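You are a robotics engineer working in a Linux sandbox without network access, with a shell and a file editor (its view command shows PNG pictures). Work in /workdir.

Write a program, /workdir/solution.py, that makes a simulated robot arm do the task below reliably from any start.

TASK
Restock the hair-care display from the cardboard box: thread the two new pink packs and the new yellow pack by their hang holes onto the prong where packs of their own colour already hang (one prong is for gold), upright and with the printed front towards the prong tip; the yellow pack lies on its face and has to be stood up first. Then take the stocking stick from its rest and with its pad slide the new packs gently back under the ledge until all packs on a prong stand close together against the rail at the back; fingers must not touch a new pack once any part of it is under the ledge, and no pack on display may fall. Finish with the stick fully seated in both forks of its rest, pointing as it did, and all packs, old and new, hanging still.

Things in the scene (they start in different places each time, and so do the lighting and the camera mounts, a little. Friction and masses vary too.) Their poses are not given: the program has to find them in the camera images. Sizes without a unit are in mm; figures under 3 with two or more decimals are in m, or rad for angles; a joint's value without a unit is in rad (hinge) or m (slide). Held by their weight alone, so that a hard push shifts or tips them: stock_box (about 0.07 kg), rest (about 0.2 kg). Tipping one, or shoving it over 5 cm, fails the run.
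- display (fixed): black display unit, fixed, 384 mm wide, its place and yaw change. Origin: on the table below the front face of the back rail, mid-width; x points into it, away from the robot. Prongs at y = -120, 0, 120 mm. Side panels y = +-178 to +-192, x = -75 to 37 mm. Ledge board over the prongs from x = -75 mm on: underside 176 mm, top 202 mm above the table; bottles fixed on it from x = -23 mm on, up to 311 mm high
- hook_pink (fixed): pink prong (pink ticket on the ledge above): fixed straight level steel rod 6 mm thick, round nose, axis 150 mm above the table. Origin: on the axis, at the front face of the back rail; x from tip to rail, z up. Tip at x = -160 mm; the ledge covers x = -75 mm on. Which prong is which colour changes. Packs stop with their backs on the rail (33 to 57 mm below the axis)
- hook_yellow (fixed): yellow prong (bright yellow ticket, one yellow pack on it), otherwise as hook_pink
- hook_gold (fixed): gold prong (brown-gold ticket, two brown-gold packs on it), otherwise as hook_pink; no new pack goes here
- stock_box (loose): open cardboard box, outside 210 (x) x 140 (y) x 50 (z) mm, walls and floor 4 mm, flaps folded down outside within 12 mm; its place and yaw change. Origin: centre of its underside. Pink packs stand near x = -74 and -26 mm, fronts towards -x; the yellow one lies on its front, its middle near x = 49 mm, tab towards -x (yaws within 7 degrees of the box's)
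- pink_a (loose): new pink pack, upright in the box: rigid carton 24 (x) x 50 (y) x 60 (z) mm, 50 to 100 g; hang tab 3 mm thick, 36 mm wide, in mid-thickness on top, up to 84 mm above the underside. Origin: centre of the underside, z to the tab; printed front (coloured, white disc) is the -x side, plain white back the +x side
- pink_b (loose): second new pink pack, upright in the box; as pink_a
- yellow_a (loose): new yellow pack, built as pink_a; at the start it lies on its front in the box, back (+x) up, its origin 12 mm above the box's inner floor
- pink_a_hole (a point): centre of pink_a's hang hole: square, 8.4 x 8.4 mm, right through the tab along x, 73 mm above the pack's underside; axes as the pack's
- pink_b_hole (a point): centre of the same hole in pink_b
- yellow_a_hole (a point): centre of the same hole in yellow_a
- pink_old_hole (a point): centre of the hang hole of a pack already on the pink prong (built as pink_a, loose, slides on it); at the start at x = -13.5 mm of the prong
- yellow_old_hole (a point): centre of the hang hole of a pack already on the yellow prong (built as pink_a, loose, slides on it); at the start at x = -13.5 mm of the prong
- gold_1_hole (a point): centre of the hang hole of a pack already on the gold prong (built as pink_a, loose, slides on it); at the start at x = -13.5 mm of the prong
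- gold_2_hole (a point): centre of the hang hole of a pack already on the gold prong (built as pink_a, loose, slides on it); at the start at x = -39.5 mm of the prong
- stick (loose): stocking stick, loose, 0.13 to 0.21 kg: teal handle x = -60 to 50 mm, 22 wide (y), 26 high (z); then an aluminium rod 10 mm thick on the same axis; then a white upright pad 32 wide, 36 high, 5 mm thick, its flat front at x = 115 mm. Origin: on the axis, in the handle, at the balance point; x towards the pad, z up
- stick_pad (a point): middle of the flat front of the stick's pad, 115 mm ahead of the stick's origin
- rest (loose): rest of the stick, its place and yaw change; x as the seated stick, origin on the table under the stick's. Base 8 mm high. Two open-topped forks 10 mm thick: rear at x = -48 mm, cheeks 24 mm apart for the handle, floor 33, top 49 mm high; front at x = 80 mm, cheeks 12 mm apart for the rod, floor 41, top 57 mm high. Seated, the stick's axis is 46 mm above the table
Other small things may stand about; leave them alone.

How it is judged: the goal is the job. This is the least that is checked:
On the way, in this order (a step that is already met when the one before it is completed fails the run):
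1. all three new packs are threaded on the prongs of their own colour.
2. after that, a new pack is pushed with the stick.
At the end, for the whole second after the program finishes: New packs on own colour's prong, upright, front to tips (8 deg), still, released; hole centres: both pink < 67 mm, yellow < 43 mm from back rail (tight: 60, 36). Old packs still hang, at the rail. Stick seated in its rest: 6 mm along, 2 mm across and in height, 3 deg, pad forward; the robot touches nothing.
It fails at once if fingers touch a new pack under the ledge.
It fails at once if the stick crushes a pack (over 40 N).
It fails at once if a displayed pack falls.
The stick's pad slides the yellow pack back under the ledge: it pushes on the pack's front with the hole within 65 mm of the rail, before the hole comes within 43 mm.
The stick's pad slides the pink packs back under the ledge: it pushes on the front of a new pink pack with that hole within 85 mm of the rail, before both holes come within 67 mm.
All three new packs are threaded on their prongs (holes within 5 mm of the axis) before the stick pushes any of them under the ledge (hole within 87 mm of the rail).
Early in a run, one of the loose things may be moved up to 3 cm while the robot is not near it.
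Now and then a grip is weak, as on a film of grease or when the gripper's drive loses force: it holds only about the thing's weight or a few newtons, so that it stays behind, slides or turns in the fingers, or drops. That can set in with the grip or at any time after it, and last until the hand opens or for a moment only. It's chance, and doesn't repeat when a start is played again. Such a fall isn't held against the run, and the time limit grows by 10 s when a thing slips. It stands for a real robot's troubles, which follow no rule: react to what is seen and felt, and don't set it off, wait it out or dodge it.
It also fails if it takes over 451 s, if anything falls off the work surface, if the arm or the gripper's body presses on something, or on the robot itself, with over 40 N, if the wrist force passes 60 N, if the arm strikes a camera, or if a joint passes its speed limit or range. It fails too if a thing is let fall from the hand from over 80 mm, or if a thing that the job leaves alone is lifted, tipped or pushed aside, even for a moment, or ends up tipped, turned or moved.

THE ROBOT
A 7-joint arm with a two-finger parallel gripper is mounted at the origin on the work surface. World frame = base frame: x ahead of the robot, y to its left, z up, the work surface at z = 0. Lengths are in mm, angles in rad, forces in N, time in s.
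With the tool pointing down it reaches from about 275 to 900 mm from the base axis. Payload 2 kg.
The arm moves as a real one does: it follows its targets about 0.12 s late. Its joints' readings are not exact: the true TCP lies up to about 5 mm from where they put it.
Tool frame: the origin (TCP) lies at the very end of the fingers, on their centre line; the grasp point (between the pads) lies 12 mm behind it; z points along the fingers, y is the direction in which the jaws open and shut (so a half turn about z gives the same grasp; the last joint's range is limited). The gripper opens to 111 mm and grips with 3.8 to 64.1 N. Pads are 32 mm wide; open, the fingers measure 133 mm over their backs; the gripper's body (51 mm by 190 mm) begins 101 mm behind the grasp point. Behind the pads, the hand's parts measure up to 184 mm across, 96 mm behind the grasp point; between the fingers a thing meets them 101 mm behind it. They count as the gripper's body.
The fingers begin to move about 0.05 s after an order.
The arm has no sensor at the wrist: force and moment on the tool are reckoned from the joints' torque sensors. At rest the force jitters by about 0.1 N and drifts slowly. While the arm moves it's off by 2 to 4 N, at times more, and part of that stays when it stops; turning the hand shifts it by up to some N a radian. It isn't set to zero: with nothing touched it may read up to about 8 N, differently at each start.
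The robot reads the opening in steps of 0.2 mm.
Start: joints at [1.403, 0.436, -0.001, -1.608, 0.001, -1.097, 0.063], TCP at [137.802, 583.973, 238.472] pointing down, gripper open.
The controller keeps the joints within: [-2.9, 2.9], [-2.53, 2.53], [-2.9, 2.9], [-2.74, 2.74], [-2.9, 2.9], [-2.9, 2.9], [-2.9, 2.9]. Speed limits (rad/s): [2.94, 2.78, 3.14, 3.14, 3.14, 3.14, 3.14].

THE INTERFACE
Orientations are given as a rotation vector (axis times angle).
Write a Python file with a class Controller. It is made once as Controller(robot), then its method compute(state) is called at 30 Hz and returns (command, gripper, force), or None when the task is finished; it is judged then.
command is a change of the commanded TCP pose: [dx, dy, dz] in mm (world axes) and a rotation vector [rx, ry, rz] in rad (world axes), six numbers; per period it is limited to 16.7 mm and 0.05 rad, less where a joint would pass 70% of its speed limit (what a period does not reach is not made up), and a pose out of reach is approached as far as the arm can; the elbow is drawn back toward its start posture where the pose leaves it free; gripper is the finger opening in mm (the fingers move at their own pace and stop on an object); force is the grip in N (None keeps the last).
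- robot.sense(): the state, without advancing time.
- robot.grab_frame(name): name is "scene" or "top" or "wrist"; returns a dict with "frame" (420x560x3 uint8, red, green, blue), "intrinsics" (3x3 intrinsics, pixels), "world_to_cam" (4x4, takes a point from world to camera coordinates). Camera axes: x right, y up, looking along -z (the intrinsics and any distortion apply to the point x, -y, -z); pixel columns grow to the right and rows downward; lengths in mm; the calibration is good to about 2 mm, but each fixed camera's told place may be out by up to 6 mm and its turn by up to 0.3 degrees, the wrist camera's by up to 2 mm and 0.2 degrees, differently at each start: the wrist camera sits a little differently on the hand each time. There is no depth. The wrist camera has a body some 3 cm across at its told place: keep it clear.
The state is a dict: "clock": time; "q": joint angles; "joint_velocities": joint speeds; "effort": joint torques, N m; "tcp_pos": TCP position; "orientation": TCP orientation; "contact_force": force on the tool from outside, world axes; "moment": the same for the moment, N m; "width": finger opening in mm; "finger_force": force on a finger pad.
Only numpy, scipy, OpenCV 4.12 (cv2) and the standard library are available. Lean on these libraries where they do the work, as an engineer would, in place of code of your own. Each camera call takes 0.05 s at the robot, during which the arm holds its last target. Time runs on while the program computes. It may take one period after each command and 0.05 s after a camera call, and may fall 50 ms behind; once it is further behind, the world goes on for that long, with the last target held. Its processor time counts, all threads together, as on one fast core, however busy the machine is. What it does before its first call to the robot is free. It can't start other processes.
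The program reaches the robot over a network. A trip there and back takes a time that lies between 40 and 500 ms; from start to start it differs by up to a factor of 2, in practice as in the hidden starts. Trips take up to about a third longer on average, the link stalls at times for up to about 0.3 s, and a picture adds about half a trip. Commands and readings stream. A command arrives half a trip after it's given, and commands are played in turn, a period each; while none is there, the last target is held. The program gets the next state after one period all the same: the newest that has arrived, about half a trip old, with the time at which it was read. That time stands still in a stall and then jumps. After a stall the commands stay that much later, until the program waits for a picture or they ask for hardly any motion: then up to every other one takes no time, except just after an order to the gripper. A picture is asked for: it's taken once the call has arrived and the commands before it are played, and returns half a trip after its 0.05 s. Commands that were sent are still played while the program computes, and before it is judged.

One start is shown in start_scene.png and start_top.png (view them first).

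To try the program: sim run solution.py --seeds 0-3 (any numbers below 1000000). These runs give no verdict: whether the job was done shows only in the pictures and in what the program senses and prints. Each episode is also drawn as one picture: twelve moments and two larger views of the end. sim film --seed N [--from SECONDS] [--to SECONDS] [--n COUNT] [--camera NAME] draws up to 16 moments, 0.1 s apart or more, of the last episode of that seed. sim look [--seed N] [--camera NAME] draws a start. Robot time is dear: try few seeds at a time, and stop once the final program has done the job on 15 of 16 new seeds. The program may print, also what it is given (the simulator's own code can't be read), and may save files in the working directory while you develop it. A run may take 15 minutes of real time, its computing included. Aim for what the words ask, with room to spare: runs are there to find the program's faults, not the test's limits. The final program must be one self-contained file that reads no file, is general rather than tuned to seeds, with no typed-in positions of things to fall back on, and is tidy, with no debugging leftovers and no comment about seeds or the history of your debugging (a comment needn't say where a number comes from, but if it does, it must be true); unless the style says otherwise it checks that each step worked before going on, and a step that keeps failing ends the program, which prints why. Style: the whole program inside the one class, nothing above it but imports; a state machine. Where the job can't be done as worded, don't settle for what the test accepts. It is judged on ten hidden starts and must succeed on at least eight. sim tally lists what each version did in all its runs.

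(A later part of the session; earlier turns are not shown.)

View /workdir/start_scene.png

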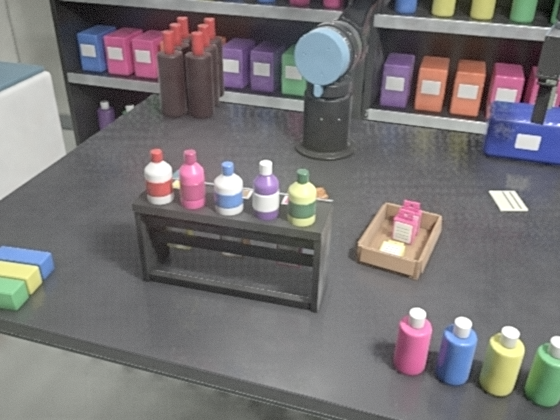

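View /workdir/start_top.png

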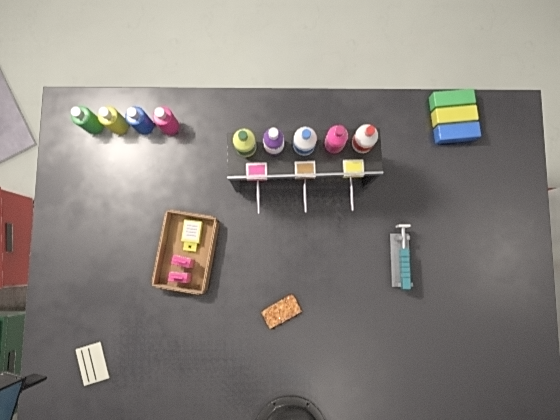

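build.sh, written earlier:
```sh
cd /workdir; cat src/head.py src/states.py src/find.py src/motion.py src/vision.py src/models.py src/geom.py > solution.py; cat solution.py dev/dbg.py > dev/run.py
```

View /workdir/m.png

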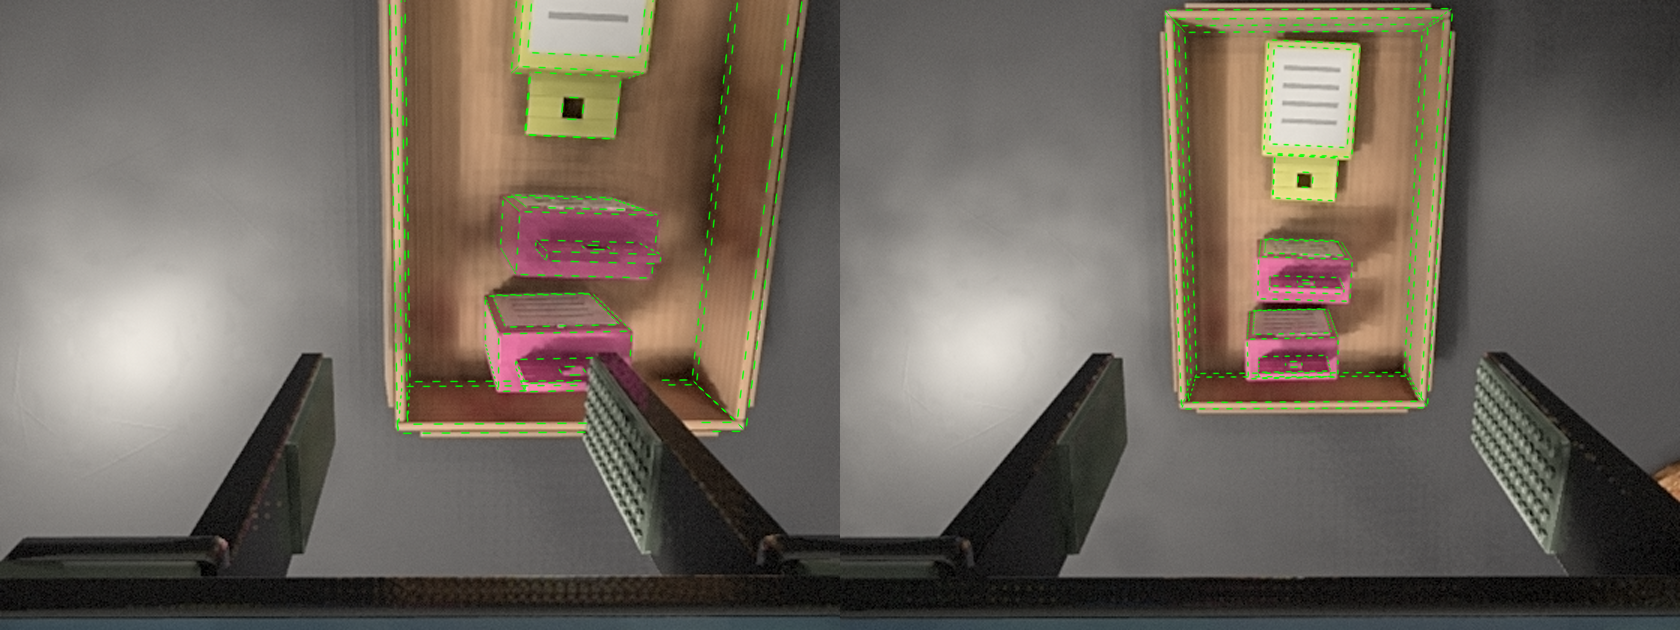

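```bash
cd /workdir; python3 - <<'E'
s=open('src/find.py').read()
s=s.replace('''            found.append(best[1])
''','''            found.append(self._levelled(best[1], views))
''')
s=s.replace('''    def _find_stick(self, views):''','''    def _levelled(self, pose, views):
        """A pack that is seen nearly flat on one of its faces is flat on it."""
        axis = pose[:3, np.abs(pose[2, :3]).argmax()]
        turn = np.cross(axis * np.sign(axis[2]), (0, 0, 1))
        if np.linalg.norm(turn) > 0.07:
            return pose
        flat = pose.copy()
        flat[:3, :3] = Rotation.from_rotvec(turn).as_matrix() @ pose[:3, :3]
        flat[:3, 3] += (pose - flat)[:3, :3] @ self.pack_model["middle"]
        return self._fit(self.pack_model, flat, views, (3, 3, 3, 0.2, 0.2, 3))[0]

    def _find_stick(self, views):''')
open('src/find.py','w').write(s)
s=open('src/states.py').read()
s=s.replace("(6, 6, 3, 1, 1, 3), colour","(6, 6, 3, 0.4, 0.4, 3), colour").replace("(3, 3, 3, 1, 1, 2), None","(3, 3, 3, 0.4, 0.4, 2), None")
open('src/states.py','w').write(s)
E
sh build.sh; time sim run dev/run.py --seeds 0; cat $(ls -t log/*.txt | head -1)
```

```text
seed 0: ran (139.74 s, 9.65 s of it while the program computed)
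  peaks (forces smoothed over 0.04 s; joint_speed as a share of its limit): {'wrist_N': 38.37, 'joint_speed': 0.36}
  printed:
    26 s, grasp_pack: the pack slipped in the fingers
    53 s, grasp_pack: the pack slipped in the fingers
    87 s, grasp_pack: the pack slipped in the fingers
    112 s, grasp_pack: the pack slipped in the fingers
    138 s, grasp_pack: the pack slipped in the fingers
    Giving up: step 'grasp_pack' keeps failing (the pack slipped in the fingers).
    log 62134
seed 0 drawn, picture: /workdir/pics/film_4_0.png
1 run
0.0 == survey [ 1.4   0.44 -0.   -1.61  0.   -1.1   0.06]
0.7   fit 1 _track_box box [514.1  307.78   0.04  -0.28   0.    -0.  ] sup 0.23
0.7 == measure_display [ 1.4   0.44 -0.   -1.61  0.   -1.1   0.06]
11.5   fit 3 _state_measure_display display [738.67 -15.65  -0.39  -4.56  -0.01   0.04] sup 0.97
11.5 == find_pack [-0.01  0.47 -0.05 -1.64  0.03 -1.02  0.02]
18.3   best 5 pink 0.83 [476.79 310.56   4.13  -1.27   0.9   -1.36] cpu 0.35
18.3   fit 5 _levelled pack [477.45 311.97   2.95  -1.67   0.12  -0.02] sup 0.76 hole [477.6  311.98  75.95]
18.3   best 5 pink 0.77 [438.73 316.71   3.44   0.76  -5.28  -0.48] cpu 0.38
18.3   fit 5 _track_box box [504.67 309.97   0.29   0.49  -0.04  -0.01] sup 0.52
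18.3   best 5 yellow 0.56 [462.27 312.69   8.58 175.94 -81.23   0.91] cpu 0.36
18.3   best 5 yellow 0.41 [ 464.38  313.26   17.61 -179.94  -60.39   -2.33] cpu 0.48
18.3 == grasp_pack [ 0.79  0.47 -0.03 -1.86  0.02 -0.81  0.75]
18.3   plan [ -4.  -0.  30.   0.   0. 180.] 50 None cpu 0.03
21.4   fit 6 _take pack [438.29 316.11   0.7    0.98  -5.44  -0.41] sup 0.72 hole [431.37 316.51  73.37]
23.6   fit 7 _take pack [438.18 316.36   0.28   0.79  -5.5   -0.15] sup 0.63 hole [431.18 316.45  72.95]
26.4   fit 8 _take pack [  -0.27   -0.29   28.65   -0.23   -5.39 -179.65] sup 0.80 hole [  6.59   0.13 -44.02]
26.4   fit 8 _in_hand pack [   7.56   -0.01   30.92   -0.02    2.76 -179.7 ] sup 0.41 hole [  4.04   0.37 -41.99]
26.4   fit 8 _in_hand pack [ -24.94   -0.56   37.65    0.07  -23.71 -179.71] sup 0.70 hole [  4.41  -0.15 -29.19]
26.4   fit 8 _in_hand pack [ -14.65   -0.28   23.4     0.04  -21.64 -179.56] sup 0.64 hole [ 12.28   0.3  -44.45]
26.4   fit 8 _in_hand pack [ -15.52   -0.18   21.85   -0.09  -23.05 -179.52] sup 0.74 hole [ 13.06   0.39 -45.32]
26.4   fit 8 _in_hand pack [  -3.89   -1.15   39.88    0.06   -3.76 -179.66] sup 0.66 hole [  0.9   -0.71 -32.96]
26.4   fit 8 _in_hand pack [ -23.97   -0.71   31.29    0.    -25.74 -179.75] sup 0.69 hole [  7.74  -0.38 -34.46]
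26.4   fit 8 _in_hand pack [ -0.05  -0.74  44.18  -0.07   0.3  179.95] sup 0.48 hole [ -0.43  -0.8  -28.82]
26.4   fit 8 _in_hand pack [ -0.08  -0.92  47.86  -0.     1.6  179.97] sup 0.42 hole [ -2.13  -0.96 -25.11]
26.4   fit 8 _in_hand pack [   0.33   -0.28   26.65   -0.13   -5.73 -179.7 ] sup 0.87 hole [  7.62   0.09 -45.98]
26.4 !!!! ('the pack slipped in the fingers', 'set_down')
26.4 == set_down [ 0.84  0.49 -0.12 -1.96 -0.02 -0.63  0.73]
31.8   feel [  0.   0. -27.] True went 20.4 peak 39.9 absmax [ 6.01  2.46 39.89]
33.5 == find_pack [ 0.86  0.52 -0.14 -1.97  0.   -0.58  0.72]
36.5   best 10 pink 0.85 [476.96 312.14   5.13  -1.91   0.83   0.58] cpu 0.37
36.5   fit 10 _levelled pack [477.88 311.25   5.78  -2.07   0.08  -0.06] sup 0.76 hole [477.98 311.32  78.78]
36.5   best 10 pink 0.82 [ 423.13  319.22    3.18 -179.27   -8.37   -2.78] cpu 0.41
36.5   fit 10 _track_box box [504.93 310.1    0.11   0.26  -0.06  -0.02] sup 0.23
36.5   best 10 yellow 0.54 [ 462.16  310.11    5.71 -175.24  -81.39   -5.7 ] cpu 0.37
36.5   best 10 yellow 0.41 [496.63 362.38  11.88 121.12 -61.69  -0.93] cpu 0.48
36.5 == grasp_pack [ 0.74  0.41 -0.1  -1.98  0.06 -0.75  0.6 ]
36.5   plan [ -4.  -0.  30.   0.   0. 180.] 50 None cpu 0.05
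46.2   fit 11 _take pack [ 426.49  318.52    0.5  -177.97   -7.8    -2.46] sup 0.73 hole [436.5  315.74  72.76]
50.1   fit 12 _take pack [ 426.58  317.76    1.7  -177.86   -7.62   -1.82] sup 0.64 hole [436.33 315.8   74.02]
53.0   fit 13 _take pack [  -2.77    0.03   27.28   -0.27   -7.21 -179.49] sup 0.72 hole [  6.39   0.64 -45.14]
53.0   fit 13 _in_hand pack [   3.95   -0.2    26.51   -0.12   -0.96 -179.66] sup 0.46 hole [  5.17   0.24 -46.48]
53.0   fit 13 _in_hand pack [  53.4    -0.58    4.53   -0.15   41.44 -179.51] sup 0.27 hole [  5.08   0.17 -50.19]
53.0   fit 13 _in_hand pack [  62.03    0.49  -11.73   -0.1    45.43 -179.34] sup 0.23 hole [ 10.03   1.43 -62.95]
53.0   fit 13 _in_hand pack [  31.12   -0.65   23.09   -0.09   15.73 -179.55] sup 0.29 hole [ 11.32  -0.04 -47.17]
53.0   fit 13 _in_hand pack [   3.57    0.5    15.98   -0.09   -7.   -179.63] sup 0.31 hole [ 12.47   0.96 -56.48]
53.0   fit 13 _in_hand pack [  44.34   -0.59   13.51   -0.1    33.64 -179.72] sup 0.39 hole [  3.9   -0.16 -47.27]
53.0   fit 13 _in_hand pack [  59.44   -0.38    1.61   -0.07   49.47 -179.65] sup 0.27 hole [  3.96   0.13 -45.83]
53.0   fit 13 _in_hand pack [  14.95   -1.41   58.86    0.05   12.48 -179.8 ] sup 0.35 hole [ -0.83  -1.17 -12.41]
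53.0   fit 13 _in_hand pack [   3.53   -0.94   46.09   -0.08    4.04 -179.73] sup 0.39 hole [ -1.61  -0.58 -26.73]
53.0 !!!! ('the pack slipped in the fingers', 'set_down')
53.0 == set_down [ 0.59  0.54  0.05 -1.82  0.11 -0.88 -2.62]
58.2   feel [  0.   0. -27.] False went 27.0 peak 1.8 absmax [1.24 1.55 1.84]
59.8 == find_pack [ 0.6   0.56  0.03 -1.82  0.13 -0.85 -2.63]
70.9   best 15 pink 0.84 [477.14 310.77   5.19  -1.49   0.59  -1.13] cpu 0.48
70.9   fit 15 _levelled pack [477.78 311.68   5.03  -1.47   0.07  -0.06] sup 0.74 hole [477.88 311.76  78.03]
70.9   best 15 pink 0.79 [ 423.39  319.35    1.19 -178.17   -7.42   -0.92] cpu 0.39
70.9   fit 15 _track_box box [505.06 310.25   0.04   0.23  -0.07  -0.02] sup 0.10
70.9   best 15 yellow 0.57 [459.8  313.55  14.15 132.35 -86.6   43.96] cpu 0.38
70.9   best 15 yellow 0.48 [467.43 308.75  14.16 178.22 -65.15  -1.16] cpu 0.50
70.9   fit 15 _levelled pack [459.23 314.26  16.49  97.03 -89.96  78.78] sup 0.46 hole [532.03 308.93  16.5 ]
70.9 == grasp_pack [ 0.79  0.41 -0.15 -1.97  0.09 -0.77  0.58]
70.9   plan [ -4.  -0.  30.   0.   0. 180.] 50 None cpu 0.04
80.8   fit 16 _take pack [ 426.46  318.83    1.21 -177.95   -7.18   -1.03] sup 0.62 hole [435.62 317.84  73.63]
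84.7   fit 17 _take pack [ 426.61  318.82    2.36 -177.16   -6.95   -1.21] sup 0.60 hole [435.5  317.72  74.81]
87.2   fit 18 _take pack [   0.54    0.29   27.77   -1.05   -4.94 -179.76] sup 0.57 hole [  6.84   0.48 -44.96]
87.2   fit 18 _in_hand pack [  3.6    0.48  28.52  -0.91  -0.6  179.77] sup 0.47 hole [  4.36   0.17 -44.47]
87.2   fit 18 _in_hand pack [ 31.07   0.3   26.3   -0.64  16.44 179.93] sup 0.33 hole [ 10.41   0.44 -43.72]
87.2   fit 18 _in_hand pack [  15.15    0.89    3.98   -0.78   -1.1  -179.79] sup 0.43 hole [ 16.56   1.14 -69.  ]
87.2   fit 18 _in_hand pack [ 43.82  -0.23  15.27  -1.13  33.61 179.41] sup 0.29 hole [  3.41  -0.19 -45.53]
87.2   fit 18 _in_hand pack [ 51.65   0.03   7.47  -1.14  40.34 179.38] sup 0.23 hole [  4.39   0.18 -48.16]
87.2   fit 18 _in_hand pack [  2.7   -0.41  49.03  -0.8    4.41 179.86] sup 0.31 hole [ -2.91  -0.51 -23.75]
87.2   fit 18 _in_hand pack [ 14.05  -0.58  47.91  -0.46   7.74 179.78] sup 0.40 hole [  4.22  -0.77 -24.42]
87.2   fit 18 _in_hand pack [ 59.33   0.86  -6.01  -1.18  46.38 179.04] sup 0.20 hole [  6.47   0.72 -56.36]
87.2   fit 18 _in_hand pack [ 74.51  -0.18  -6.39  -1.23  55.84 179.35] sup 0.29 hole [ 14.1    0.29 -47.38]
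87.2 !!!! ('the pack slipped in the fingers', 'set_down')
87.2 == set_down [ 0.62  0.54  0.03 -1.81  0.09 -0.88 -2.59]
90.4   feel [  0.     0.   -18.07] True went 1.2 peak 40.2 absmax [ 4.31  0.92 40.18]
92.0 == find_pack [ 0.63  0.56  0.02 -1.82  0.1  -0.86 -2.6 ]
103.2   best 20 pink 0.85 [477.58 310.79   4.93  -1.37   0.16  -1.01] cpu 0.31
103.2   fit 20 _levelled pack [477.77 311.54   5.5   -1.35   0.02  -0.06] sup 0.79 hole [477.8  311.63  78.5 ]
103.2   best 20 pink 0.82 [425.09 319.5    3.49   2.31   6.85   0.6 ] cpu 0.38
103.2   fit 20 _track_box box [504.94 310.25  -0.17   0.24  -0.09  -0.02] sup 0.10
103.2   best 20 yellow 0.58 [460.82 313.09   8.29 166.98 -83.76   9.6 ] cpu 0.38
103.2   best 20 yellow 0.51 [457.35 313.16  46.33  -1.85 -66.76 178.63] cpu 0.48
103.2 == grasp_pack [ 0.8   0.4  -0.16 -1.98  0.09 -0.76  0.59]
103.2   plan [  0.  -0.  30.   0.   0. 180.] 50 None cpu 0.03
107.7   fit 21 _take pack [424.04 319.46   4.47   2.64   6.     0.84] sup 0.73 hole [431.72 318.74  77.06]
109.9   fit 22 _take pack [424.23 319.42   4.76   2.37   5.82   0.95] sup 0.62 hole [431.67 318.52  77.37]
112.4   fit 23 _take pack [  8.02   0.19  29.25   0.38   5.51 179.54] sup 0.84 hole [  1.01  -0.45 -43.41]
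112.4   fit 23 _in_hand pack [   0.21   -0.97   27.13    0.38   -0.75 -179.62] sup 0.64 hole [  1.16  -0.49 -45.86]
112.4 !!!! ('the pack slipped in the fingers', 'set_down')
112.4 == set_down [ 0.67  0.53 -0.   -1.83  0.1  -0.87  0.55]
117.2   feel [  0.   0. -27.] True went 22.8 peak 39.2 absmax [ 3.5   1.75 39.17]
118.8 == find_pack [ 0.66  0.55  0.   -1.84  0.1  -0.83  0.55]
122.0   best 25 pink 0.87 [477.64 310.62   4.24  -1.91   0.16  -1.18] cpu 0.35
122.0   fit 25 _levelled pack [477.84 311.86   3.81  -2.29   0.03  -0.01] sup 0.78 hole [477.89 311.87  76.81]
122.0   best 25 pink 0.80 [ 422.88  320.23    2.29 -177.17   -7.53   -0.54] cpu 0.40
122.0   fit 25 _track_box box [505.01 310.19   0.06   0.25  -0.1   -0.02] sup 0.10
122.0   best 25 yellow 0.57 [460.23 312.76  11.9  144.37 -84.98  32.38] cpu 0.36
122.0   best 25 yellow 0.42 [460.79 312.24   5.47 173.25 -60.79   4.6 ] cpu 0.50
122.0 == grasp_pack [ 0.74  0.4  -0.09 -1.98  0.05 -0.76  0.62]
122.0   plan [ -4.  -0.  30.   0.   0. 180.] 50 None cpu 0.04
131.5   fit 26 _take pack [ 425.26  319.81    1.3  -177.17   -7.57   -0.63] sup 0.66 hole [434.91 319.48  73.66]
135.5   fit 27 _take pack [ 424.89  319.93    2.77 -176.64   -7.76   -1.01] sup 0.58 hole [434.81 319.22  75.09]
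138.0   fit 28 _take pack [  1.43   1.    28.04  -0.74  -4.33 179.52] sup 0.47 hole [  6.93   0.32 -44.75]
138.0   fit 28 _in_hand pack [  3.04   0.6   28.64  -0.53  -0.97 179.51] sup 0.44 hole [  4.27  -0.04 -44.34]
138.0   fit 28 _in_hand pack [ 29.86  -0.07  24.65  -0.6   25.18 179.46] sup 0.34 hole [ -1.2   -0.44 -41.41]
138.0   fit 28 _in_hand pack [ 43.34  -0.19  13.47  -0.96  33.85 179.45] sup 0.24 hole [  2.68  -0.2  -47.15]
138.0   fit 28 _in_hand pack [ 21.55   0.87   6.08  -0.49   6.15 179.74] sup 0.48 hole [ 13.72   0.61 -66.5 ]
138.0   fit 28 _in_hand pack [ 65.05   1.22 -16.89  -1.01  52.23 179.21] sup 0.30 hole [  7.34   1.23 -61.6 ]
138.0   fit 28 _in_hand pack [ 61.84   1.55 -11.45  -0.75  46.91 179.07] sup 0.24 hole [  8.52   1.07 -61.31]
138.0   fit 28 _in_hand pack [ -5.19  -0.14  50.39  -0.47  -5.34 179.71] sup 0.35 hole [  1.6   -0.57 -22.29]
138.0   fit 28 _in_hand pack [ 63.92   0.42  -2.82  -0.78  55.17 178.98] sup 0.33 hole [  3.99  -0.07 -44.5 ]
138.0   fit 28 _in_hand pack [ 17.33   0.48  49.64  -0.48   7.94 179.58] sup 0.44 hole [  7.24   0.04 -22.66]
138.0 !!!! ('the pack slipped in the fingers', 'set_down')

real	1m24.549s
user	0m0.022s
sys	0m0.003s
```

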